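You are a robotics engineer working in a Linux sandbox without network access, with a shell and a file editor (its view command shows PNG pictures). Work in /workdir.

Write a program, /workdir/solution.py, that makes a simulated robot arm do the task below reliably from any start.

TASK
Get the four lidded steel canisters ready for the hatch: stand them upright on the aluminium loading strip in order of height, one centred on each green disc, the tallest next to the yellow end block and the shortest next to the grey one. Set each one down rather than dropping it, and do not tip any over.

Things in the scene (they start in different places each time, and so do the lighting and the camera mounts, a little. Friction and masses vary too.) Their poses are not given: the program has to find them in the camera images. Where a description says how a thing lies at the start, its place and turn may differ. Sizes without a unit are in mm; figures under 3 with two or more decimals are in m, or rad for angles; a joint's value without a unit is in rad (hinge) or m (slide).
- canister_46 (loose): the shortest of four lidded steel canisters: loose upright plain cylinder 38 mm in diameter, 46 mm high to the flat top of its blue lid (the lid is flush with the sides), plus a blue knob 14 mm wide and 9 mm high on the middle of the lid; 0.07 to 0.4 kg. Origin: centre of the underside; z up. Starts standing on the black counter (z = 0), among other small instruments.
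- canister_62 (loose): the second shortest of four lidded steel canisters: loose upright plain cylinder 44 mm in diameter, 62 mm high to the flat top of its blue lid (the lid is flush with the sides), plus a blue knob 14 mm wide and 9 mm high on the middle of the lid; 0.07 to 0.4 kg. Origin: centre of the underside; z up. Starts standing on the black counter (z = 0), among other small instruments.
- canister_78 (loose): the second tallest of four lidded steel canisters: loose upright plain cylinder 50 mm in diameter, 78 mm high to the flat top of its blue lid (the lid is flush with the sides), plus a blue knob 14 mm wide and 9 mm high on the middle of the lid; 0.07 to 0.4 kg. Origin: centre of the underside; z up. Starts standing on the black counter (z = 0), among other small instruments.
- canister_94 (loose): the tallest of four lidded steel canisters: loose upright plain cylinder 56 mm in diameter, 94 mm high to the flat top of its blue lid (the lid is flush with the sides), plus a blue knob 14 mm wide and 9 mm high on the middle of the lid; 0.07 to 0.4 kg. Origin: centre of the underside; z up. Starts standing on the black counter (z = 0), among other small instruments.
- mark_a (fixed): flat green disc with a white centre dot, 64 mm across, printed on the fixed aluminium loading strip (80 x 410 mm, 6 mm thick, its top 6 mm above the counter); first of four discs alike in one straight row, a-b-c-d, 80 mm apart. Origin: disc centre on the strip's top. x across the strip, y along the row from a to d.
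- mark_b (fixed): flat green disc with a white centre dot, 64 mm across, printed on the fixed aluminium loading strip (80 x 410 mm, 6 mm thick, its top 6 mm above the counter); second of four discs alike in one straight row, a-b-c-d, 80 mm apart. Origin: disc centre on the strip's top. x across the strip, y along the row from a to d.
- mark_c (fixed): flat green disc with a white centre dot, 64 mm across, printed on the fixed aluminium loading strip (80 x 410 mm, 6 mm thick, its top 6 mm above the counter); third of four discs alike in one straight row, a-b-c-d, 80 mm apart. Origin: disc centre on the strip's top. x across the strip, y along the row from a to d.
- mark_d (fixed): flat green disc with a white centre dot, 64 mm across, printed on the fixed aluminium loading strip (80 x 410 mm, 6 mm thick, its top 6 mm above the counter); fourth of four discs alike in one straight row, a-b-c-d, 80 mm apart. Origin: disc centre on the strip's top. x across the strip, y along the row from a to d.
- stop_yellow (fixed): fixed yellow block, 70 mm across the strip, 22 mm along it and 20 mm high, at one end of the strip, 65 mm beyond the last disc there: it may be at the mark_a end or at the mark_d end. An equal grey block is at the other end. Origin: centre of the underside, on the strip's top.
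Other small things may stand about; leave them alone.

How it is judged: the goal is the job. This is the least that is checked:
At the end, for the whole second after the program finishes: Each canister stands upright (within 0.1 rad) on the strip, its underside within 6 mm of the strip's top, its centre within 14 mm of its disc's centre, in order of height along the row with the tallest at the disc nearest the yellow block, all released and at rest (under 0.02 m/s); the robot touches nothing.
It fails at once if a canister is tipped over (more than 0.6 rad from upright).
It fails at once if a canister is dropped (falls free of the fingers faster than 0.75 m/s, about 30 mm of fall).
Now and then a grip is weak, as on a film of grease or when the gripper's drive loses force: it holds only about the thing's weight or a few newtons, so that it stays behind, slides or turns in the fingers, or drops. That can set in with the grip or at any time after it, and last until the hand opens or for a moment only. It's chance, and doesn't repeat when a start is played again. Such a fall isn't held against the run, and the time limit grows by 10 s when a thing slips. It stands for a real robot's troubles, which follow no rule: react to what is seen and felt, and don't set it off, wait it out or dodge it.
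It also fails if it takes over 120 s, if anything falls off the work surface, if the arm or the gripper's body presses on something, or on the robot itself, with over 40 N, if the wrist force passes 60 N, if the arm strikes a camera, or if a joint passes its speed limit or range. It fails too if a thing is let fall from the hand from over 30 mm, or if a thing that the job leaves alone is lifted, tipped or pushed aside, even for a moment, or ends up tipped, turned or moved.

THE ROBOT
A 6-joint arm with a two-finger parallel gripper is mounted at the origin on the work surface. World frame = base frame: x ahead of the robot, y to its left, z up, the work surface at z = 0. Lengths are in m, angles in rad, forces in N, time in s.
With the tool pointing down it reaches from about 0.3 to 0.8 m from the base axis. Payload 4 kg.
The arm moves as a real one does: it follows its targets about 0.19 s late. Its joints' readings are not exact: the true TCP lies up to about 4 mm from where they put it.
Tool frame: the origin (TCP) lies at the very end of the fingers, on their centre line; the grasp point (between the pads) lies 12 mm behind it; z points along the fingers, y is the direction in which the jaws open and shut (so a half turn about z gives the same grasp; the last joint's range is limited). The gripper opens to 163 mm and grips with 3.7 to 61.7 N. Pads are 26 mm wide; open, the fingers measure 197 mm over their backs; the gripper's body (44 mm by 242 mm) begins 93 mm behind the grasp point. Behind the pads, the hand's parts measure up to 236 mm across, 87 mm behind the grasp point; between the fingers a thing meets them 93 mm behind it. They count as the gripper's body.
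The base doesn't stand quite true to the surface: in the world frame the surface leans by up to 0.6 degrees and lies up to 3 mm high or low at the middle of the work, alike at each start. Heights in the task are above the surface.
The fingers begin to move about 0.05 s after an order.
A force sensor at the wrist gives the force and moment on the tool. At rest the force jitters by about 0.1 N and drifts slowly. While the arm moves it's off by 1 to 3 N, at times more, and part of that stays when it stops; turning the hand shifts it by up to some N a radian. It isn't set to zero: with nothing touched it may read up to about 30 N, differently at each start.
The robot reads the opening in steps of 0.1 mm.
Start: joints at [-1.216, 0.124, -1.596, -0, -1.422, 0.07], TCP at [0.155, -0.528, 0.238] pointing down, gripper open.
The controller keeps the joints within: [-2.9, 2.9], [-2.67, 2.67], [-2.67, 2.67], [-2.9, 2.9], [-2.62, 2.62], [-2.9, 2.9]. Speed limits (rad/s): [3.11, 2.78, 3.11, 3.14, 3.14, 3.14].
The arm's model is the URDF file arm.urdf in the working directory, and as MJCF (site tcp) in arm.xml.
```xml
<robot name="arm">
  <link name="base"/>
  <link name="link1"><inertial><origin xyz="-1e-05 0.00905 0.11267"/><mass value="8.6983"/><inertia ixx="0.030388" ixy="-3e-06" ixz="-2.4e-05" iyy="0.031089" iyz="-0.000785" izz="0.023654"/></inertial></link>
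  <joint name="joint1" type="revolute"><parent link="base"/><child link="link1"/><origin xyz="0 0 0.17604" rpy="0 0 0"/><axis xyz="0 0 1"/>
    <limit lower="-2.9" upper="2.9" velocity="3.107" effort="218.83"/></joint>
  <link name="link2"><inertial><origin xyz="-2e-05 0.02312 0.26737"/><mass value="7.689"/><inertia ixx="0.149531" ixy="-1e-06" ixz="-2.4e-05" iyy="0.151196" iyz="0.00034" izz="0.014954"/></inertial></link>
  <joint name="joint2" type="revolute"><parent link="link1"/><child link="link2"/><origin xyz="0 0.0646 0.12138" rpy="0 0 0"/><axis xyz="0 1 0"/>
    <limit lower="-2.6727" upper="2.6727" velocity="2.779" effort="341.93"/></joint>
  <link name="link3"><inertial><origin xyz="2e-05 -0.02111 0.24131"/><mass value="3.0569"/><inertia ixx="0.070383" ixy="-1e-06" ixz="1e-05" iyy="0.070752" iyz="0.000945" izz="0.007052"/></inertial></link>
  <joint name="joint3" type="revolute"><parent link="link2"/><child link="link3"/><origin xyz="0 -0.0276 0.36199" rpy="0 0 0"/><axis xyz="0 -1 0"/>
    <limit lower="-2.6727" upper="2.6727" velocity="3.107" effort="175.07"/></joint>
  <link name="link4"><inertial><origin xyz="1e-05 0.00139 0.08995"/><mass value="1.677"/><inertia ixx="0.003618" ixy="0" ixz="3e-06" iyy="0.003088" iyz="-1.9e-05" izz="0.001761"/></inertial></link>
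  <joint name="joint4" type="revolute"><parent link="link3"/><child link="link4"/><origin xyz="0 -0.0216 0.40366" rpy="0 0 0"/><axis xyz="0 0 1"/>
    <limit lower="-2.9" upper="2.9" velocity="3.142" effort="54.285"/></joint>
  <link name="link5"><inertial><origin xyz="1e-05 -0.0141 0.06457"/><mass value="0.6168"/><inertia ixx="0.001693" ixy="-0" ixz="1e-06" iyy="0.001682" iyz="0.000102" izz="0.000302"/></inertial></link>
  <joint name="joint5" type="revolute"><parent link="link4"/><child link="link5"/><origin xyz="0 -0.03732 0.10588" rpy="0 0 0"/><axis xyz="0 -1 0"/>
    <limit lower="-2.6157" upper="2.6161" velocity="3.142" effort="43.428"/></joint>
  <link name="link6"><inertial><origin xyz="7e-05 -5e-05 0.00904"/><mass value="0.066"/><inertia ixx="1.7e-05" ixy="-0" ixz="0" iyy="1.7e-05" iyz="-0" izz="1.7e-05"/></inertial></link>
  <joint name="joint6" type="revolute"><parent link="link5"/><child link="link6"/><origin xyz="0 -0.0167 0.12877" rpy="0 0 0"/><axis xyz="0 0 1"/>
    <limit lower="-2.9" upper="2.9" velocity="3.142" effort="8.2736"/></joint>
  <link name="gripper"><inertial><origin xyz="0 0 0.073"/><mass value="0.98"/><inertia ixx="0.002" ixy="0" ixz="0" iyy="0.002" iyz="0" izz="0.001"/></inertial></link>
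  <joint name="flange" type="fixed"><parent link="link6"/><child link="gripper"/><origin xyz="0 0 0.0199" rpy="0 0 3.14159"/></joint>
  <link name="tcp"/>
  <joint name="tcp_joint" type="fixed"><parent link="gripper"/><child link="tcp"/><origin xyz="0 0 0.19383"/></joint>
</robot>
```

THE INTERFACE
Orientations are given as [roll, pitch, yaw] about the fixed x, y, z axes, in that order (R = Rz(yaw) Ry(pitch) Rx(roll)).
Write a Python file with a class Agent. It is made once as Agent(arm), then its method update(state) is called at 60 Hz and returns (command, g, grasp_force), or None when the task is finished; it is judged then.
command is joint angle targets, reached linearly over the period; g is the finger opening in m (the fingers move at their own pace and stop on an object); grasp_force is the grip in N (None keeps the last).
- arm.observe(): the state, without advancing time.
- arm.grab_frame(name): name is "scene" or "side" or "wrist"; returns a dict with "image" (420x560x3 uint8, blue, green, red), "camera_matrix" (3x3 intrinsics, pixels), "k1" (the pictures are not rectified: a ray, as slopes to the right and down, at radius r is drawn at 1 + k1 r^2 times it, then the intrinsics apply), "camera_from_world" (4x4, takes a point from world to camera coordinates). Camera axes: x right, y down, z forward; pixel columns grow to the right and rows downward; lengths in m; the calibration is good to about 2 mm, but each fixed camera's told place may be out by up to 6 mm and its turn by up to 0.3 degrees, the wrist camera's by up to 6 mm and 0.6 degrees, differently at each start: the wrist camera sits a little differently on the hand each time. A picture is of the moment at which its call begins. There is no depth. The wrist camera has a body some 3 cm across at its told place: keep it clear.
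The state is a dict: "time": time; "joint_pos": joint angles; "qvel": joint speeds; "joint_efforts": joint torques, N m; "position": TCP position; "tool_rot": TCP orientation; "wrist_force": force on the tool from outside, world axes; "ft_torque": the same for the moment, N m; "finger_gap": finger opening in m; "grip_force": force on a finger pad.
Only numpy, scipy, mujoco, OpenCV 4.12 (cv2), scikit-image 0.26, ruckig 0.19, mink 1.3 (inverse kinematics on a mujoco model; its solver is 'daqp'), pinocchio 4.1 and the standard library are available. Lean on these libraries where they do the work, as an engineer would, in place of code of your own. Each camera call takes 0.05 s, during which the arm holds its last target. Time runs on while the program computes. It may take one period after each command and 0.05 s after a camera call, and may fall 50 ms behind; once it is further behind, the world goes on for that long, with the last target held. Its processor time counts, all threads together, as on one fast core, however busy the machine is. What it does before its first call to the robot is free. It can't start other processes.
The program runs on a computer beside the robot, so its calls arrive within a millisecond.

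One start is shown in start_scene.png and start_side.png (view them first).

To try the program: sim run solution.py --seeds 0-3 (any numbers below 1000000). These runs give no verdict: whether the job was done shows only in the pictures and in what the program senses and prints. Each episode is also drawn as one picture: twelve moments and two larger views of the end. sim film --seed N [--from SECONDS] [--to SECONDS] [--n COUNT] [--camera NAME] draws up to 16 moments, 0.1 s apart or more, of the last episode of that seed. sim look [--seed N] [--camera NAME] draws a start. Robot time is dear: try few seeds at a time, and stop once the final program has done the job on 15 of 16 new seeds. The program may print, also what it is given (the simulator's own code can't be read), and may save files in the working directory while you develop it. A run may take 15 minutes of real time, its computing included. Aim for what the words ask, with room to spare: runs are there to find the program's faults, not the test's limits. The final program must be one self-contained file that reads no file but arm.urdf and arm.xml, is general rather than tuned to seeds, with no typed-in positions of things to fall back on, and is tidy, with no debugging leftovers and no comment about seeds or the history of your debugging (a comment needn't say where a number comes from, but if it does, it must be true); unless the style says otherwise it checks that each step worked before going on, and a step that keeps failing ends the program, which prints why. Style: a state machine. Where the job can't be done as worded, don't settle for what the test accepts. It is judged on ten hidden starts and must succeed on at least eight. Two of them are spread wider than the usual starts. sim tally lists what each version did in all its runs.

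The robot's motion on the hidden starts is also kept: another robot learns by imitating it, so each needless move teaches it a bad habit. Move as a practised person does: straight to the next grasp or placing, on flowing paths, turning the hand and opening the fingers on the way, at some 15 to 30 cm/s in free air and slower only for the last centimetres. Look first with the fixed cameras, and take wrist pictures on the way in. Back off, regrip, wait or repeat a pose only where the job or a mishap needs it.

```bash
cd /workdir; ls -la; cat arm.xml; sim --help; nproc
```

View /workdir/start_scene.png

View /workdir/start_side.png

```text
total 684
drwxr-xr-x  3 agent agent   4096 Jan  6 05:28 .
drwxr-xr-x 23 root  root    4096 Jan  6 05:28 ..
-rw-r--r--  1 agent agent   3061 Jan  1  1970 arm.urdf
-rw-r--r--  1 agent agent   2092 Jan  1  1970 arm.xml
drwxr-xr-x  2 agent agent   4096 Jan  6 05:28 pics
-rw-r--r--  1 agent agent 314322 Jan  1  1970 start_scene.png
-rw-r--r--  1 agent agent 362107 Jan  1  1970 start_side.png
<mujoco model="arm">
  <compiler angle="radian" eulerseq="XYZ"/>
  <worldbody>
    <body name="link1" pos="0 0 0.17604" euler="0 0 0">
      <joint name="joint1" axis="0 0 1" range="-2.9 2.9" armature="6.97"/>
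      <inertial pos="-1e-05 0.00905 0.11267" mass="8.6983" fullinertia="0.030388 0.031089 0.023654 -3e-06 -2.4e-05 -0.000785"/>
      <body name="link2" pos="0 0.0646 0.12138" euler="0 0 0">
        <joint name="joint2" axis="0 1 0" range="-2.6727 2.6727" armature="19"/>
        <inertial pos="-2e-05 0.02312 0.26737" mass="7.689" fullinertia="0.149531 0.151196 0.014954 -1e-06 -2.4e-05 0.00034"/>
        <body name="link3" pos="0 -0.0276 0.36199" euler="0 0 0">
          <joint name="joint3" axis="0 -1 0" range="-2.6727 2.6727" armature="6.48"/>
          <inertial pos="2e-05 -0.02111 0.24131" mass="3.0569" fullinertia="0.070383 0.070752 0.007052 -1e-06 1e-05 0.000945"/>
          <body name="link4" pos="0 -0.0216 0.40366" euler="0 0 0">
            <joint name="joint4" axis="0 0 1" range="-2.9 2.9" armature="0.36"/>
            <inertial pos="1e-05 0.00139 0.08995" mass="1.677" fullinertia="0.003618 0.003088 0.001761 0 3e-06 -1.9e-05"/>
            <body name="link5" pos="0 -0.03732 0.10588" euler="0 0 0">
              <joint name="joint5" axis="0 -1 0" range="-2.6157 2.6161" armature="0.337"/>
              <inertial pos="1e-05 -0.0141 0.06457" mass="0.6168" fullinertia="0.001693 0.001682 0.000302 -0 1e-06 0.000102"/>
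              <body name="link6" pos="0 -0.0167 0.12877" euler="0 0 0">
                <joint name="joint6" axis="0 0 1" range="-2.9 2.9" armature="0.021"/>
                <inertial pos="7e-05 -5e-05 0.00904" mass="0.066" fullinertia="1.7e-05 1.7e-05 1.7e-05 -0 0 -0"/>
                <body name="gripper" pos="0 0 0.0199" euler="0 0 3.14159">
                  <inertial pos="0 0 0.073" mass="0.98" diaginertia="0.002 0.002 0.001"/>
                  <site name="tcp" pos="0 0 0.19383"/>
                </body>
              </body>
            </body>
          </body>
        </body>
      </body>
    </body>
  </worldbody>
</mujoco>usage: sim [-h] {run,look,film,tally} ...

positional arguments:
  {run,look,film,tally}

options:
  -h, --help            show this help message and exit
4
```

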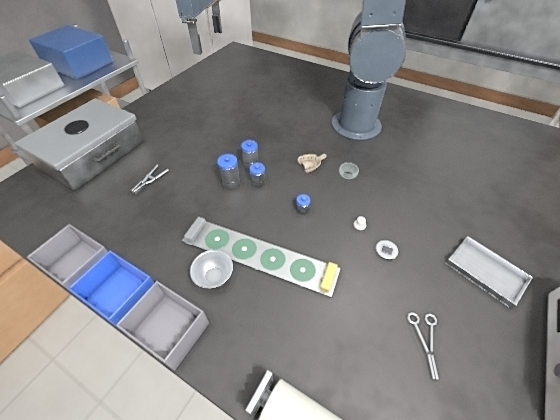

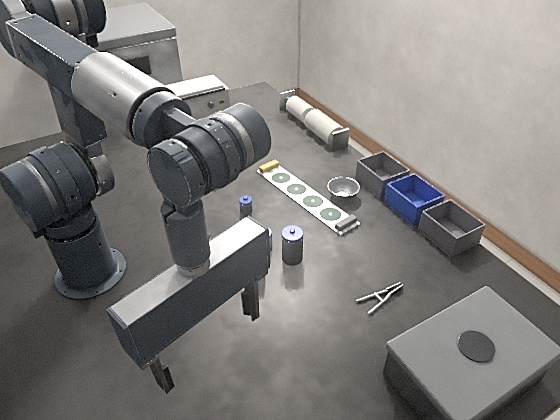

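```bash
cd /workdir; for c in run look film tally; do sim $c --help; done; ls pics; for s in 1 2 3 4 5 6; do sim look --seed $s; done; ls pics
```

```text
usage: sim run [-h] [--seeds SEEDS] [--film] program

positional arguments:
  program

options:
  -h, --help     show this help message and exit
  --seeds SEEDS
  --film
usage: sim look [-h] [--seed SEED] [--camera CAMERA]

options:
  -h, --help       show this help message and exit
  --seed SEED
  --camera CAMERA
usage: sim film [-h] [--seed SEED] [--from START] [--to STOP] [--n N]
                [--camera CAMERA]

options:
  -h, --help       show this help message and exit
  --seed SEED
  --from START
  --to STOP
  --n N
  --camera CAMERA
usage: sim tally [-h] [program]

positional arguments:
  program

options:
  -h, --help  show this help message and exit
picture: /workdir/pics/look_1.png
picture: /workdir/pics/look_2.png
picture: /workdir/pics/look_3.png
picture: /workdir/pics/look_4.png
picture: /workdir/pics/look_5.png
picture: /workdir/pics/look_6.png
look_1.png
look_2.png
look_3.png
look_4.png
look_5.png
look_6.png
```

```bash
cd /workdir; python -c "
import cv2,numpy as np
ims=[cv2.imread(f'pics/look_{i}.png') for i in range(1,7)]
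print([i.shape for i in ims])
cv2.imwrite('m.png',np.vstack([np.hstack(ims[:3]),np.hstack(ims[3:])]))"
```

View /workdir/m.png

```text
[(420, 560, 3), (420, 560, 3), (420, 560, 3), (420, 560, 3), (420, 560, 3), (420, 560, 3)]
```

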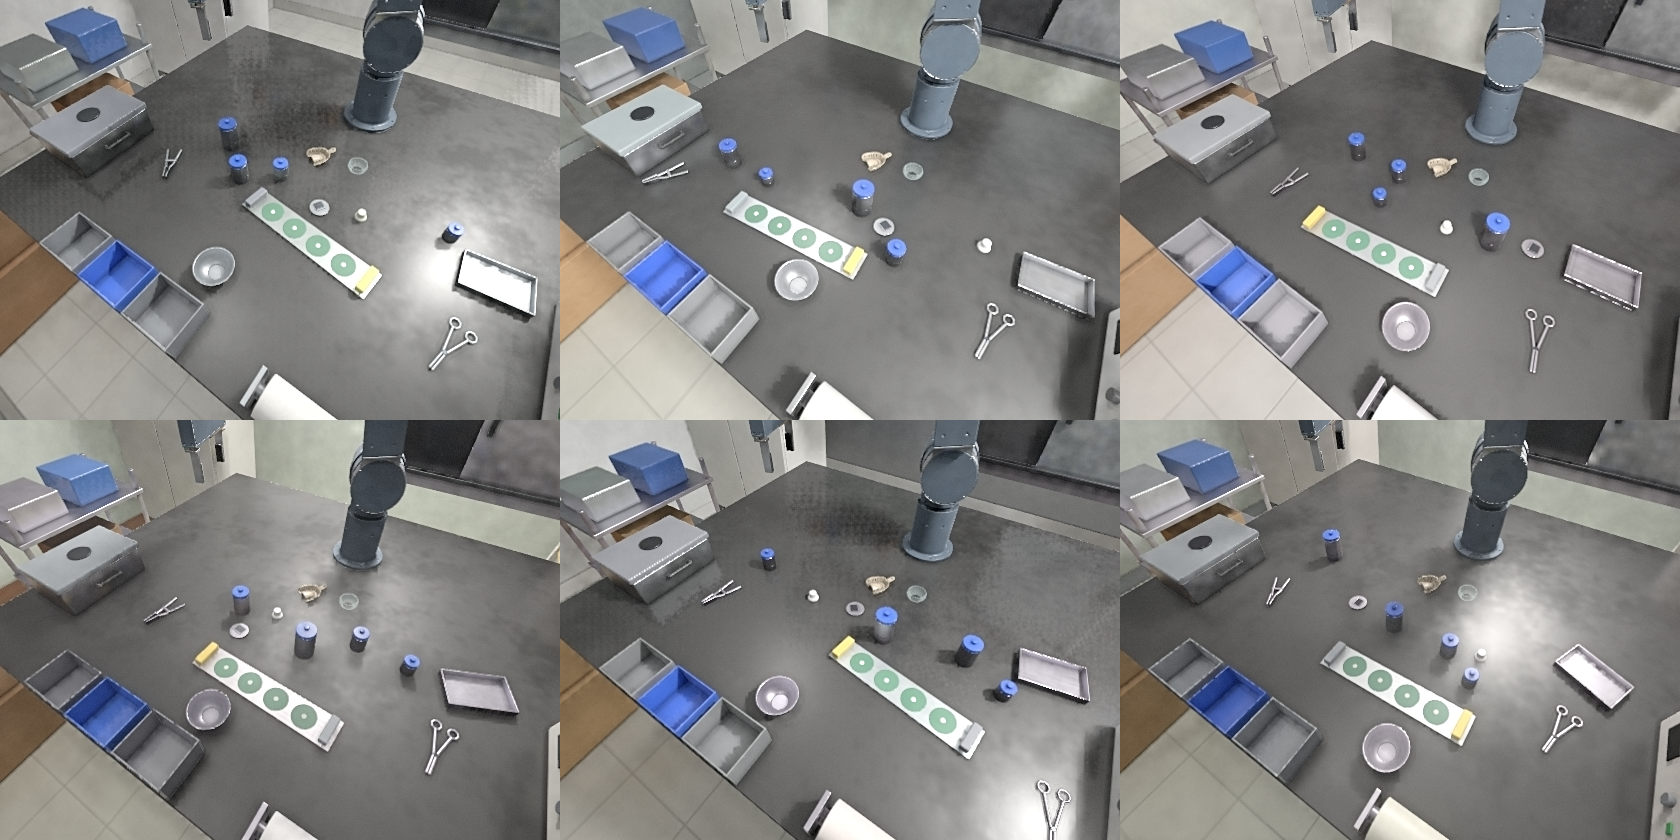

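```bash
cd /workdir; mkdir -p data; cat > probe.py <<'E'
import numpy as np, pickle, time, os
class Agent:
    def __init__(s, arm):
        s.arm=arm; s.n=0
    def update(s, st):
        fr={n:s.arm.grab_frame(n) for n in ('scene','side','wrist')}
        k=len(os.listdir('/workdir/data'))
        pickle.dump((st,fr),open(f'/workdir/data/p{k}.pkl','wb'))
        np.set_printoptions(precision=4,suppress=True)
        print(st)
        for n,f in fr.items():
            print(n,f['camera_matrix'],f['k1'],np.linalg.inv(f['camera_from_world']),f.keys())
        return None
E
sim run probe.py --seeds 1; ls data pics; for c in side wrist; do sim look --seed 1 --camera $c; done
```

```text
seed 1: ran (1.45 s)
  peaks (forces smoothed over 0.04 s; joint_speed as a share of its limit): {'wrist_N': 0.02, 'joint_speed': 0.0}
  printed:
    {'time': 0.0, 'joint_pos': array([-1.2157,  0.1244, -1.596 ,  0.    , -1.4218,  0.0703]), 'qvel': array([-0.    ,  0.0001, -0.0003,  0.    ,  0.0006,  0.0007]), 'joint_efforts': array([ -0.1774, -28.8408,  30.2871,  -0.8905,   0.0444,   0.0359]), 'position': array([ 0.1545, -0.5278,  0.2382]), 'tool_rot': array([ 3.1416,  0.0006, -1.286 ]), 'wrist_force': array([ 1.4619, -9.4652, -4.2747]), 'ft_torque': array([ 0.0285, -0.0039,  0.0256]), 'grip_force': 0.0, 'finger_gap': 0.163308}
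    scene [[302.4073   0.     279.3089]
     [  0.     302.4073 207.2212]
     [  0.       0.       1.    ]] -0.004442105414903538 [[-0.5581  0.6749 -0.4827  0.9434]
     [ 0.8296  0.4428 -0.3401  0.251 ]
     [-0.0158 -0.5902 -0.8071  0.6895]
     [ 0.      0.      0.      1.    ]] dict_keys(['image', 'camera_matrix', 'k1', 'camera_from_world'])
    side [[448.7538   0.     277.5484]
     [  0.     448.7538 199.0093]
     [  0.       0.       1.    ]] -0.06634116439492078 [[ 0.895  -0.2737  0.3522  0.0417]
     [-0.4461 -0.55    0.7061 -0.9669]
     [ 0.0004 -0.789  -0.6143  0.8674]
     [ 0.      0.      0.      1.    ]] dict_keys(['image', 'camera_matrix', 'k1', 'camera_from_world'])
    wrist [[431.891    0.     280.5157]
     [  0.     431.891  200.6098]
     [  0.       0.       1.    ]] 0.020349110755107515 [[-0.9594 -0.2719 -0.0748  0.1543]
     [-0.282   0.9246  0.256  -0.6089]
     [-0.0004  0.2667 -0.9638  0.4122]
     [ 0.      0.      0.      1.    ]] dict_keys(['image', 'camera_matrix', 'k1', 'camera_from_world'])
1 run
data:
p0.pkl

pics:
look_1.png
look_2.png
look_3.png
look_4.png
look_5.png
look_6.png
picture: /workdir/pics/look_7.png
picture: /workdir/pics/look_8.png
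```

```bash
cd /workdir; python -c "
import cv2,numpy as np,pickle
st,fr=pickle.load(open('data/p0.pkl','rb'))
ims=[fr[n]['image'] for n in fr]
a=cv2.resize(ims[0][100:310,200:480],None,fx=4,fy=4,interpolation=cv2.INTER_CUBIC)
cv2.imwrite('m.png',np.hstack([np.vstack(ims[1:]),a]))"
```

View /workdir/m.png

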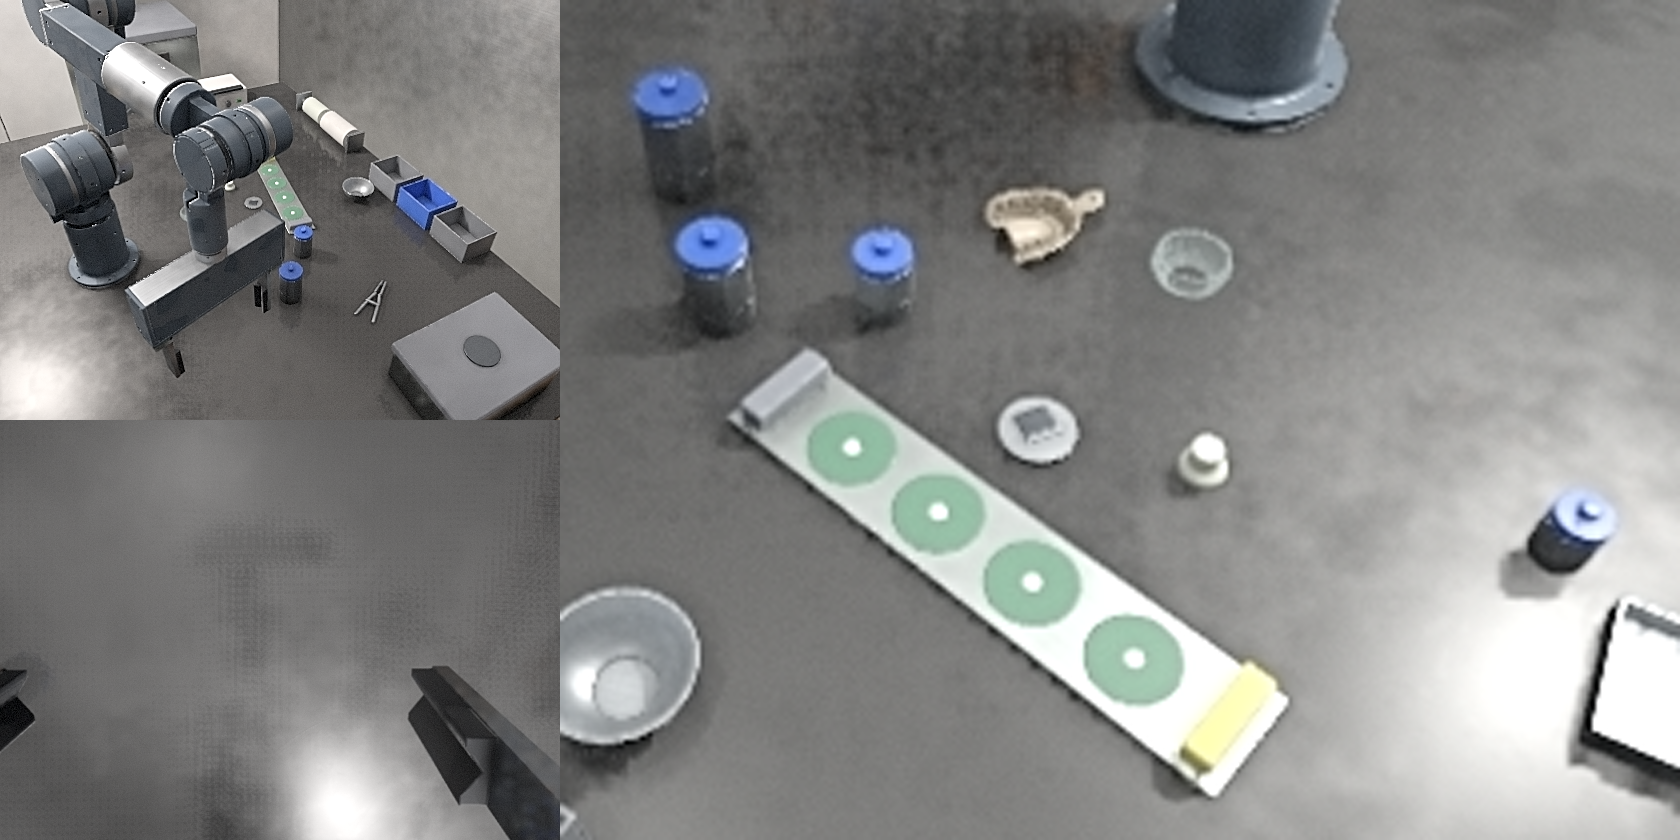

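```bash
cd /workdir; sed -i '/print(/d; /for n,f in fr.items/d' probe.py; for s in 0 2 3 4 5 6 7; do sim run probe.py --seeds $s >/dev/null; done; ls data
cat > probe2.py <<'E'
import numpy as np, pickle, time, os, mujoco, mink
from scipy.spatial.transform import Rotation as Ro
class Agent:
    def __init__(s, arm):
        s.arm=arm; s.m=mujoco.MjModel.from_xml_path('arm.xml'); s.c=mink.Configuration(s.m)
        s.t=mink.FrameTask('tcp','site',1.,1.); s.g=s.run(); s.log=[]; s.fr=[]
    def ik(s,p):
        R=Ro.from_euler('xyz',[np.pi,0,p[3]]).as_matrix()
        s.t.set_target(mink.SE3.from_rotation_and_translation(mink.SO3.from_matrix(R),p[:3]))
        for i in range(2):
            s.c.integrate_inplace(mink.solve_ik(s.c,[s.t],1.,'daqp',1e-8),1.)
        return s.c.q.copy()
    def run(s):
        s.c.update(s.st['joint_pos']); p=np.r_[s.st['position'],s.st['tool_rot'][2]]
        for tgt,T,g,pics in [([.40,-.25,.22,-1.57],1.8,.08,(40,80)),([.45,-.05,.17,-1.57],1.3,.08,(40,)),([.58,0,.14,-1.57],1.,.05,()),([.45,.2,.17,-1.],1.3,0.,()),([.45,.2,.165,-1.],.02,0.06,())]:
            tgt=np.array(tgt); n=int(T*60)
            for i in range(n+40):
                u=min(1,(i+1)/n); u=u**3*(10-15*u+6*u*u)
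                if i in pics or i==n+39: s.fr.append((s.st,{'wrist':s.arm.grab_frame('wrist')}))
                t=time.process_time(); q=s.ik(p+(tgt-p)*u); s.dt=time.process_time()-t
                yield q,g,20
            p=tgt
        s.fr.append((s.st,{n:s.arm.grab_frame(n) for n in('scene','side')}))
    def update(s, st):
        s.st=st
        c=next(s.g,None)
        if c is None: pickle.dump((s.log,s.fr),open('/workdir/motion.pkl','wb')); print(s.dt)
        else: s.log.append((st,c))
        return c
E
sim run probe2.py --seeds 1
python -c "
import cv2,numpy as np,pickle
log,fr=pickle.load(open('motion.pkl','rb'))
ims=[f['image'] for s,d in fr for f in d.values()]
print(len(ims))
cv2.imwrite('m.png',np.vstack([np.hstack(ims[i:i+3]) for i in (0,3,6)]))"
```

View /workdir/m.png

```text
p0.pkl
p1.pkl
p2.pkl
p3.pkl
p4.pkl
p5.pkl
p6.pkl
p7.pkl
seed 1: ran (10.55 s)
  peaks (forces smoothed over 0.04 s; joint_speed as a share of its limit): {'wrist_N': 1.07, 'joint_speed': 0.33}
  printed:
    0.0
seed 1 drawn, picture: /workdir/pics/film_9_1.png
1 run
10
```

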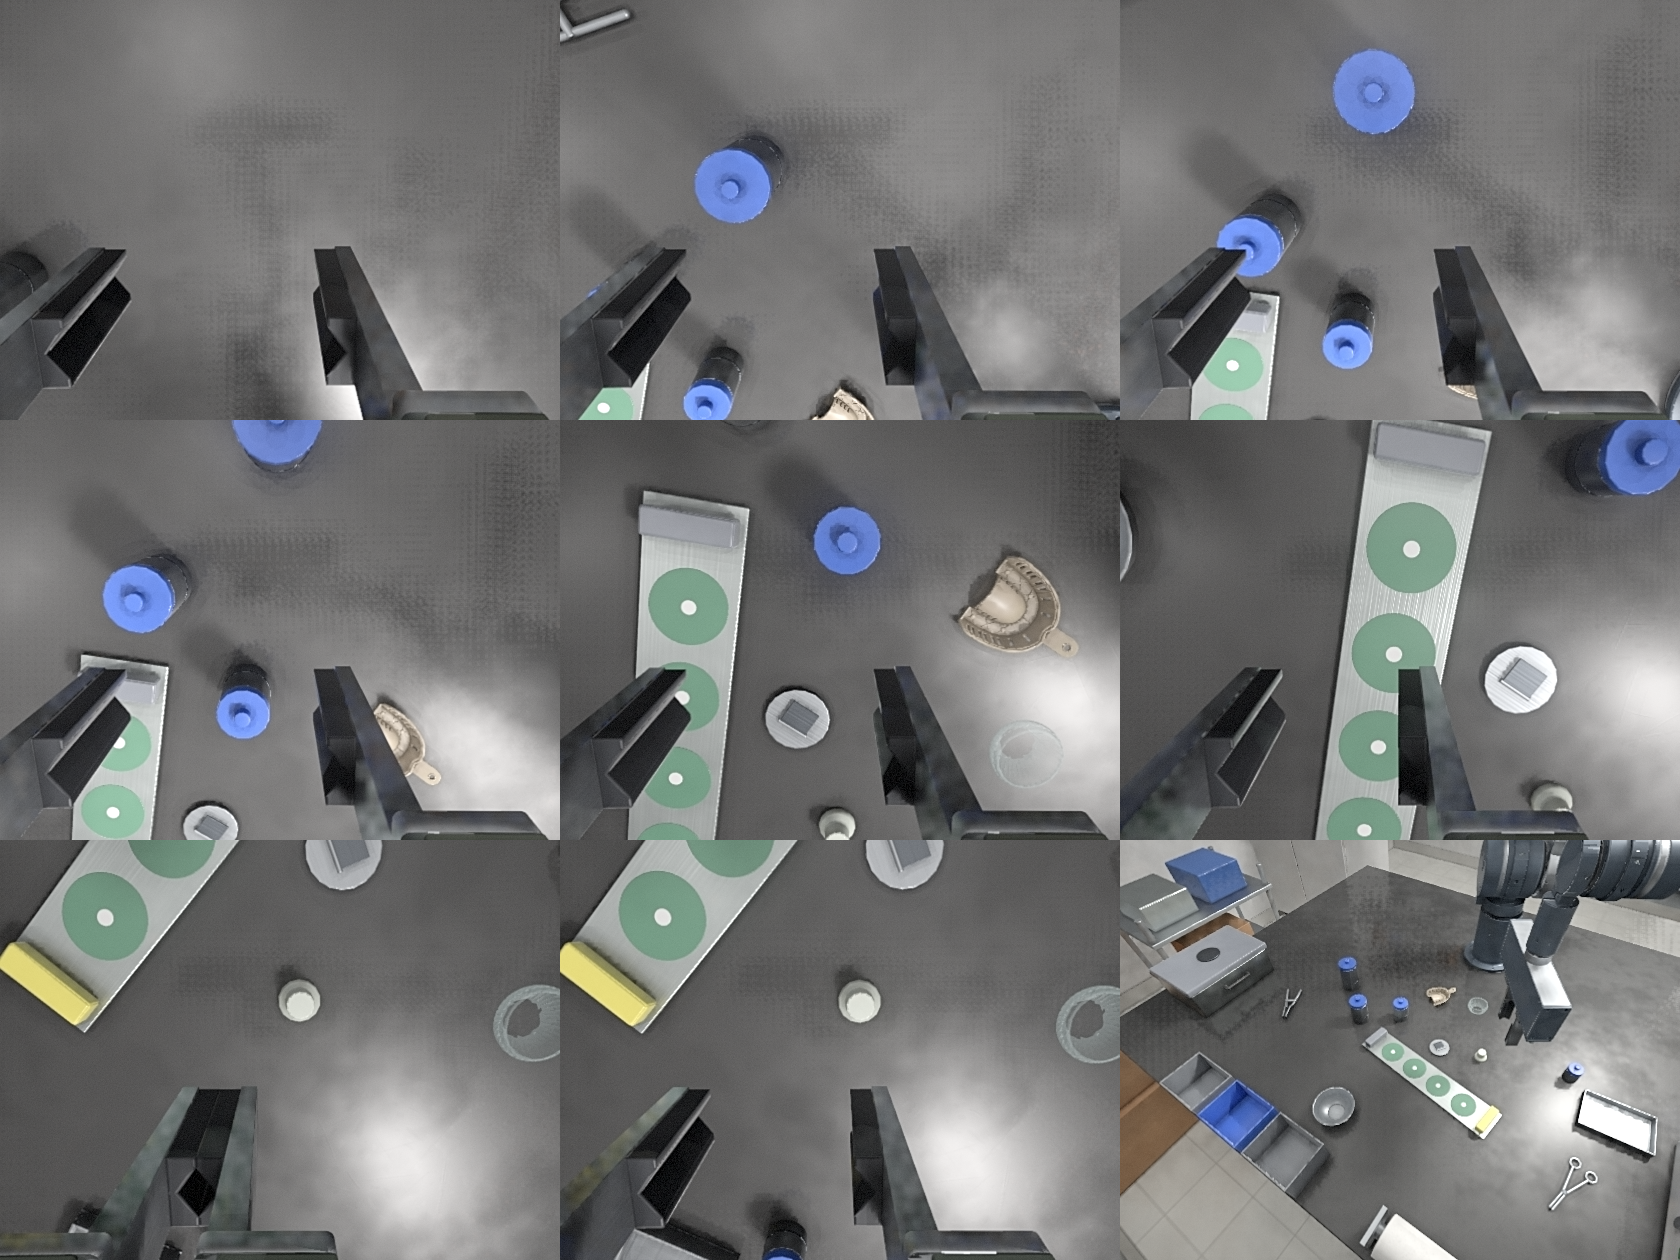

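```bash
cd /workdir; cat > an.py <<'E'
import cv2,numpy as np,pickle
np.set_printoptions(precision=4,suppress=True,linewidth=200)
log,fr=pickle.load(open('motion.pkl','rb'))
t=np.array([s['time'] for s,c in log]); q=np.array([s['joint_pos'] for s,c in log]); qc=np.array([c[0] for s,c in log])
print(np.unique(np.round(np.diff(t),4),return_counts=True))
for i in list(range(30,70,1))+list(range(100,150,4)): s=log[i][0]; print(i,round(t[i],3),qc[i,0].round(4),q[i,0].round(4),s['qvel'][0].round(3),s['wrist_force'],round(s['finger_gap'],4))
print()
for i in range(len(log)-75,len(log)): s=log[i][0]; print(round(t[i],3),s['position'],s['wrist_force'],round(s['finger_gap'],4),s['grip_force'],log[i][1][1])
print([round(s['finger_gap'],4) for s,c in log[:60]])
from scipy.spatial.transform import Rotation as Ro
for s,d in fr:
  if 'wrist' in d:
    T=np.eye(4);T[:3,:3]=Ro.from_euler('xyz',s['tool_rot']).as_matrix();T[:3,3]=s['position']
    X=np.linalg.inv(d['wrist']['camera_from_world']@T); print(X[:3,3],Ro.from_matrix(X[:3,:3]).as_rotvec())
E
python an.py; python -c "import matplotlib"
```

```text
(array([0.0166, 0.0167, 0.0666, 0.0667]), array([173, 344,   2,   5]))
30 0.5 -1.1242 -1.1857 0.239 [ 0.8035 -8.3644 -3.3922] 0.0848
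31 0.517 -1.1164 -1.1816 0.256 [ 0.1421 -8.6541 -3.2881] 0.0835
32 0.533 -1.1083 -1.1772 0.273 [-0.7146 -8.1073 -3.256 ] 0.0825
33 0.55 -1.0998 -1.1726 0.289 [ 1.6485 -7.8217 -3.2622] 0.0817
34 0.567 -1.091 -1.1675 0.308 [ 2.1278 -8.3731 -2.5898] 0.0812
35 0.583 -1.0818 -1.1623 0.326 [ 1.4224 -7.2532 -3.5008] 0.0808
36 0.6 -1.0723 -1.1567 0.344 [ 1.0173 -9.1965 -4.3286] 0.0806
37 0.617 -1.0625 -1.1508 0.363 [-0.3525 -8.6566 -4.9469] 0.0805
38 0.633 -1.0524 -1.1446 0.382 [ 0.1614 -9.6368 -5.9182] 0.0804
39 0.65 -1.042 -1.138 0.402 [ 1.1139 -9.7431 -6.0169] 0.0802
40 0.667 -1.0313 -1.1312 0.422 [-0.0202 -9.7765 -5.9427] 0.0801
41 0.733 -1.0202 -1.101 0.458 [ 1.3255 -8.3465 -7.4208] 0.08
42 0.75 -1.0089 -1.0935 0.441 [ 2.6444 -8.1763 -7.2333] 0.08
43 0.767 -0.9974 -1.0864 0.424 [ 2.0802 -7.9593 -5.2664] 0.08
44 0.783 -0.9855 -1.0794 0.415 [ 1.7016 -9.0707 -5.7306] 0.08
45 0.8 -0.9735 -1.0725 0.415 [  0.8454 -10.3137  -4.0305] 0.08
46 0.817 -0.9612 -1.0655 0.424 [ 0.7258 -8.8772 -5.1399] 0.08
47 0.833 -0.9487 -1.0583 0.44 [ -0.489  -10.0189  -4.0484] 0.08
48 0.85 -0.936 -1.0509 0.462 [ -0.1894 -10.5686  -5.0599] 0.08
49 0.867 -0.9232 -1.0429 0.486 [ 0.3553 -9.6437 -5.442 ] 0.08
50 0.883 -0.9102 -1.0346 0.514 [  0.0194 -10.1866  -4.0958] 0.08
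51 0.9 -0.897 -1.0258 0.542 [ 0.6731 -9.4787 -4.2062] 0.08
52 0.917 -0.8838 -1.0165 0.57 [-0.4886 -9.7309 -5.2757] 0.08
53 0.933 -0.8705 -1.0069 0.596 [ -0.4935 -10.0975  -4.9352] 0.08
54 0.95 -0.8571 -0.9967 0.621 [ 1.3119 -9.9527 -4.298 ] 0.08
55 0.967 -0.8436 -0.9861 0.645 [ 2.4232 -9.5091 -4.8166] 0.08
56 0.983 -0.8301 -0.9752 0.667 [  1.9837 -10.596   -4.3966] 0.08
57 1.0 -0.8167 -0.964 0.686 [  1.1051 -10.7198  -2.5067] 0.08
58 1.017 -0.8032 -0.9524 0.704 [  1.1861 -11.0639  -3.2504] 0.08
59 1.033 -0.7898 -0.9405 0.72 [ -0.3558 -11.1079  -2.1848] 0.08
60 1.05 -0.7765 -0.9284 0.733 [ -0.9044 -10.0307  -2.1951] 0.08
61 1.067 -0.7633 -0.9161 0.745 [ -1.1212 -10.0212  -3.9689] 0.08
62 1.083 -0.7502 -0.9036 0.756 [-0.9502 -9.2018 -3.3064] 0.08
63 1.1 -0.7372 -0.8909 0.764 [-1.1279 -9.3891 -4.5547] 0.08
64 1.117 -0.7244 -0.8781 0.771 [ -0.5124 -10.3886  -5.0302] 0.08
65 1.133 -0.7118 -0.8652 0.776 [-0.8038 -8.9693 -5.3441] 0.08
66 1.15 -0.6994 -0.8522 0.779 [ -1.0861 -10.88    -6.9243] 0.08
67 1.167 -0.6872 -0.8392 0.782 [ -1.0906 -10.8153  -7.0061] 0.08
68 1.183 -0.6753 -0.8262 0.782 [ -0.9428 -10.041   -5.6213] 0.08
69 1.2 -0.6637 -0.8132 0.781 [ 1.4519 -9.421  -5.3559] 0.08
100 1.767 -0.4785 -0.5119 0.252 [ 0.2865 -8.5162 -4.2075] 0.08
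104 1.833 -0.4768 -0.4975 0.179 [ 1.4222 -8.6338 -2.8117] 0.08
108 1.9 -0.4766 -0.488 0.109 [ 1.7954 -8.9172 -3.515 ] 0.08
112 1.967 -0.4766 -0.4826 0.056 [ 1.2947 -8.436  -3.9346] 0.08
116 2.033 -0.4766 -0.48 0.026 [ 1.4174 -9.0874 -4.1959] 0.08
120 2.1 -0.4766 -0.4789 0.011 [ 1.243  -9.4452 -4.3407] 0.08
124 2.167 -0.4766 -0.4783 0.006 [ 1.2242 -9.4168 -4.6776] 0.08
128 2.233 -0.4766 -0.478 0.004 [ 1.4412 -9.599  -4.6125] 0.08
132 2.3 -0.4766 -0.4777 0.004 [ 1.3712 -9.379  -4.4911] 0.08
136 2.367 -0.4766 -0.4774 0.003 [ 1.284  -9.5003 -4.5   ] 0.08
140 2.433 -0.4766 -0.4772 0.003 [ 0.8946 -9.5487 -4.476 ] 0.08
144 2.5 -0.4766 -0.477 0.002 [ 1.1019 -9.333  -4.4661] 0.08
148 2.617 -0.4766 -0.4768 0.001 [ 1.105  -9.3504 -4.3489] 0.08

7.8 [0.4523 0.1981 0.1702] [ 1.1093 -9.113  -3.1858] 0.0005 0.0 0.0
7.817 [0.452  0.1984 0.1702] [ 1.0494 -8.7171 -3.1671] 0.0005 0.0 0.0
7.833 [0.4517 0.1986 0.1701] [ 1.0308 -8.5488 -3.7342] 0.0005 0.0 0.0
7.85 [0.4515 0.1988 0.17  ] [ 1.2531 -8.4917 -4.377 ] 0.0005 0.0 0.0
7.867 [0.4514 0.1989 0.17  ] [ 1.4822 -8.9718 -4.4105] 0.0005 0.0 0.0
7.883 [0.4513 0.199  0.17  ] [ 1.8944 -9.001  -4.5391] 0.0005 0.0 0.0
7.9 [0.4511 0.1991 0.1699] [ 1.7509 -9.1821 -4.2302] 0.0005 0.0 0.0
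7.917 [0.451  0.1991 0.1699] [ 1.4511 -9.419  -4.101 ] 0.0005 0.0 0.0
7.933 [0.4509 0.1992 0.1699] [ 1.8322 -9.4334 -4.0825] 0.0005 0.0 0.0
7.95 [0.4509 0.1992 0.1698] [ 2.2196 -9.2558 -4.0658] 0.0005 0.0 0.0
7.967 [0.4508 0.1992 0.1698] [ 2.2619 -9.2578 -4.105 ] 0.0005 0.0 0.0
7.983 [0.4507 0.1993 0.1698] [ 1.9275 -9.4232 -3.9162] 0.0005 0.0 0.0
8.0 [0.4507 0.1993 0.1698] [ 1.9308 -9.1868 -3.9293] 0.0005 0.0 0.0
8.017 [0.4506 0.1993 0.1698] [ 1.9637 -9.135  -3.8102] 0.0005 0.0 0.0
8.033 [0.4506 0.1993 0.1698] [ 1.9188 -9.2098 -4.1988] 0.0005 0.0 0.0
8.05 [0.4505 0.1994 0.1697] [ 1.8089 -9.0137 -4.2976] 0.0005 0.0 0.0
8.067 [0.4505 0.1994 0.1698] [ 1.7525 -8.8787 -4.1924] 0.0005 0.0 0.0
8.083 [0.4504 0.1994 0.1697] [ 1.9107 -9.2335 -3.9738] 0.0005 0.0 0.0
8.1 [0.4504 0.1994 0.1697] [ 1.8083 -9.2242 -3.937 ] 0.0005 0.0 0.0
8.117 [0.4504 0.1994 0.1697] [ 1.9415 -9.1914 -3.9293] 0.0005 0.0 0.0
8.133 [0.4503 0.1995 0.1697] [ 2.0749 -9.128  -4.1022] 0.0005 0.0 0.0
8.15 [0.4503 0.1995 0.1696] [ 2.097  -9.2987 -3.972 ] 0.0005 0.0 0.0
8.167 [0.4503 0.1995 0.1697] [ 2.1072 -9.2195 -4.1169] 0.0005 0.0 0.0
8.183 [0.4502 0.1995 0.1696] [ 2.199  -9.1789 -4.1466] 0.0005 0.0 0.0
8.2 [0.4502 0.1996 0.1697] [ 2.1345 -8.8516 -4.3344] 0.0005 0.0 0.0
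8.217 [0.4502 0.1996 0.1697] [ 2.0491 -8.9178 -4.4311] 0.0005 0.0 0.0
8.233 [0.4502 0.1996 0.1697] [ 1.9963 -8.909  -4.3661] 0.0005 0.0 0.0
8.25 [0.4502 0.1996 0.1697] [ 1.773  -9.1025 -4.2314] 0.0005 0.0 0.0
8.267 [0.4502 0.1997 0.1697] [ 1.7939 -9.1292 -4.3173] 0.0005 0.0 0.0
8.283 [0.4501 0.1997 0.1697] [ 1.707 -9.017 -4.038] 0.0005 0.0 0.0
8.3 [0.4501 0.1998 0.1698] [ 1.7342 -9.041  -3.8697] 0.0005 0.0 0.0
8.317 [0.4501 0.1998 0.1698] [ 1.6853 -9.3022 -4.1672] 0.0005 0.0 0.0
8.333 [0.4501 0.1998 0.1698] [ 1.8758 -9.2843 -4.0821] 0.0005 0.0 0.0
8.35 [0.4501 0.1998 0.1698] [ 1.8126 -9.2528 -4.1459] 0.0005 0.0 0.0
8.417 [0.45   0.1999 0.1699] [ 1.9134 -9.207  -3.8934] 0.0005 0.0 0.06
8.433 [0.4501 0.1999 0.1699] [ 1.9232 -9.0313 -4.1912] 0.0005 0.0 0.06
8.45 [0.4501 0.1999 0.17  ] [ 2.0243 -9.0983 -4.2287] 0.0005 0.0 0.06
8.467 [0.4501 0.1999 0.1699] [ 2.0597 -9.1398 -4.0158] 0.0005 0.0 0.06
8.483 [0.45   0.1999 0.1699] [ 2.227  -8.9324 -4.2894] 0.0012 0.0 0.06
8.5 [0.4499 0.1999 0.1698] [ 2.1677 -9.1044 -4.0787] 0.0027 0.0 0.06
8.517 [0.4497 0.1998 0.1696] [ 1.5734 -8.9683 -3.8749] 0.0047 0.0 0.06
8.533 [0.4495 0.1997 0.1694] [ 1.369  -9.0757 -4.1119] 0.0071 0.0 0.06
8.55 [0.4494 0.1996 0.1691] [ 1.4565 -8.8718 -4.1195] 0.0098 0.0 0.06
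8.567 [0.4493 0.1996 0.1688] [ 1.5779 -9.1279 -4.4195] 0.0126 0.0 0.06
8.583 [0.4494 0.1996 0.1686] [ 1.7898 -8.7767 -4.4764] 0.0156 0.0 0.06
8.6 [0.4494 0.1997 0.1683] [ 1.4514 -8.437  -4.6309] 0.0187 0.0 0.06
8.617 [0.4494 0.1996 0.168 ] [ 1.8557 -8.6012 -4.6965] 0.0218 0.0 0.06
8.633 [0.4495 0.1997 0.1678] [ 1.6239 -8.7231 -4.0974] 0.0249 0.0 0.06
8.65 [0.4495 0.1997 0.1675] [ 1.5301 -8.9687 -4.2952] 0.0281 0.0 0.06
8.667 [0.4495 0.1997 0.1673] [ 1.4051 -8.9067 -4.4128] 0.0314 0.0 0.06
8.683 [0.4495 0.1997 0.1671] [ 1.7898 -9.105  -4.5411] 0.0347 0.0 0.06
8.7 [0.4495 0.1997 0.1669] [ 1.6982 -9.1902 -4.4884] 0.0379 0.0 0.06
8.717 [0.4495 0.1997 0.1668] [ 1.6035 -9.168  -4.4506] 0.0412 0.0 0.06
8.733 [0.4496 0.1997 0.1667] [ 2.0091 -9.2176 -4.4961] 0.0445 0.0 0.06
8.75 [0.4496 0.1998 0.1665] [ 1.9999 -9.0857 -4.2127] 0.0477 0.0 0.06
8.767 [0.4496 0.1998 0.1664] [ 2.0288 -9.1022 -4.218 ] 0.051 0.0 0.06
8.783 [0.4496 0.1998 0.1662] [ 1.9799 -8.9277 -4.3992] 0.0537 0.0 0.06
8.8 [0.4497 0.1999 0.1661] [ 1.8373 -9.0639 -4.3056] 0.0556 0.0 0.06
8.817 [0.4497 0.1999 0.166 ] [ 1.7776 -9.304  -4.1161] 0.0569 0.0 0.06
8.833 [0.4498 0.1999 0.1659] [ 1.806  -9.1922 -4.0662] 0.0578 0.0 0.06
8.85 [0.4498 0.1999 0.1658] [ 1.8535 -9.2217 -4.055 ] 0.0584 0.0 0.06
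8.867 [0.4498 0.1999 0.1657] [ 1.4944 -9.2142 -3.9767] 0.0589 0.0 0.06
8.883 [0.4498 0.1999 0.1656] [ 1.5914 -9.2375 -4.1058] 0.0593 0.0 0.06
8.9 [0.4498 0.1999 0.1656] [ 1.5553 -9.1475 -4.2003] 0.0594 0.0 0.06
8.917 [0.4499 0.1999 0.1655] [ 1.2737 -8.9409 -4.2009] 0.0596 0.0 0.06
8.933 [0.4498 0.2    0.1654] [ 1.4292 -9.0389 -4.3629] 0.0598 0.0 0.06
8.95 [0.4499 0.1999 0.1654] [ 1.6006 -9.0385 -4.3112] 0.0598 0.0 0.06
8.967 [0.4499 0.1999 0.1653] [ 1.6251 -9.1609 -4.177 ] 0.0599 0.0 0.06
8.983 [0.4499 0.1999 0.1653] [ 1.5793 -8.9867 -4.2224] 0.0599 0.0 0.06
9.0 [0.4499 0.1999 0.1652] [ 1.6655 -9.1168 -4.1719] 0.0599 0.0 0.06
9.017 [0.4499 0.2    0.1652] [ 1.6763 -9.1062 -4.3677] 0.0599 0.0 0.06
9.033 [0.4499 0.2    0.1652] [ 1.816  -9.2401 -4.2877] 0.06 0.0 0.06
9.05 [0.4499 0.2    0.1652] [ 1.8084 -9.0543 -4.264 ] 0.06 0.0 0.06
9.067 [0.4499 0.2    0.1652] [ 1.6494 -8.9637 -4.2523] 0.06 0.0 0.06
9.083 [0.4499 0.2    0.1652] [ 1.7356 -9.1192 -4.2208] 0.06 0.0 0.06
[0.1633, 0.1633, 0.1633, 0.1633, 0.1626, 0.1611, 0.1591, 0.1566, 0.154, 0.1512, 0.1482, 0.1451, 0.142, 0.1388, 0.1355, 0.1323, 0.1291, 0.1259, 0.1226, 0.1193, 0.1161, 0.1127, 0.1095, 0.1063, 0.1029, 0.0997, 0.0963, 0.0931, 0.0898, 0.0869, 0.0848, 0.0835, 0.0825, 0.0817, 0.0812, 0.0808, 0.0806, 0.0805, 0.0804, 0.0802, 0.0801, 0.08, 0.08, 0.08, 0.08, 0.08, 0.08, 0.08, 0.08, 0.08, 0.08, 0.08, 0.08, 0.08, 0.08, 0.08, 0.08, 0.08, 0.08, 0.08]
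[ 0.0777  0.023  -0.174 ] [-0.2112 -0.2117  1.5593]
[ 0.0777  0.023  -0.174 ] [-0.2113 -0.2116  1.5593]
[ 0.0777  0.023  -0.1741] [-0.2111 -0.2117  1.5593]
[ 0.0777  0.023  -0.174 ] [-0.2112 -0.2117  1.5593]
[ 0.0777  0.023  -0.174 ] [-0.2112 -0.2116  1.5593]
[ 0.0777  0.023  -0.174 ] [-0.2112 -0.2116  1.5593]
[ 0.0777  0.023  -0.174 ] [-0.2112 -0.2117  1.5593]
[ 0.0777  0.023  -0.174 ] [-0.2112 -0.2117  1.5593]
Traceback (most recent call last):
  File "<string>", line 1, in <module>
    import matplotlib
ModuleNotFoundError: No module named 'matplotlib'
```

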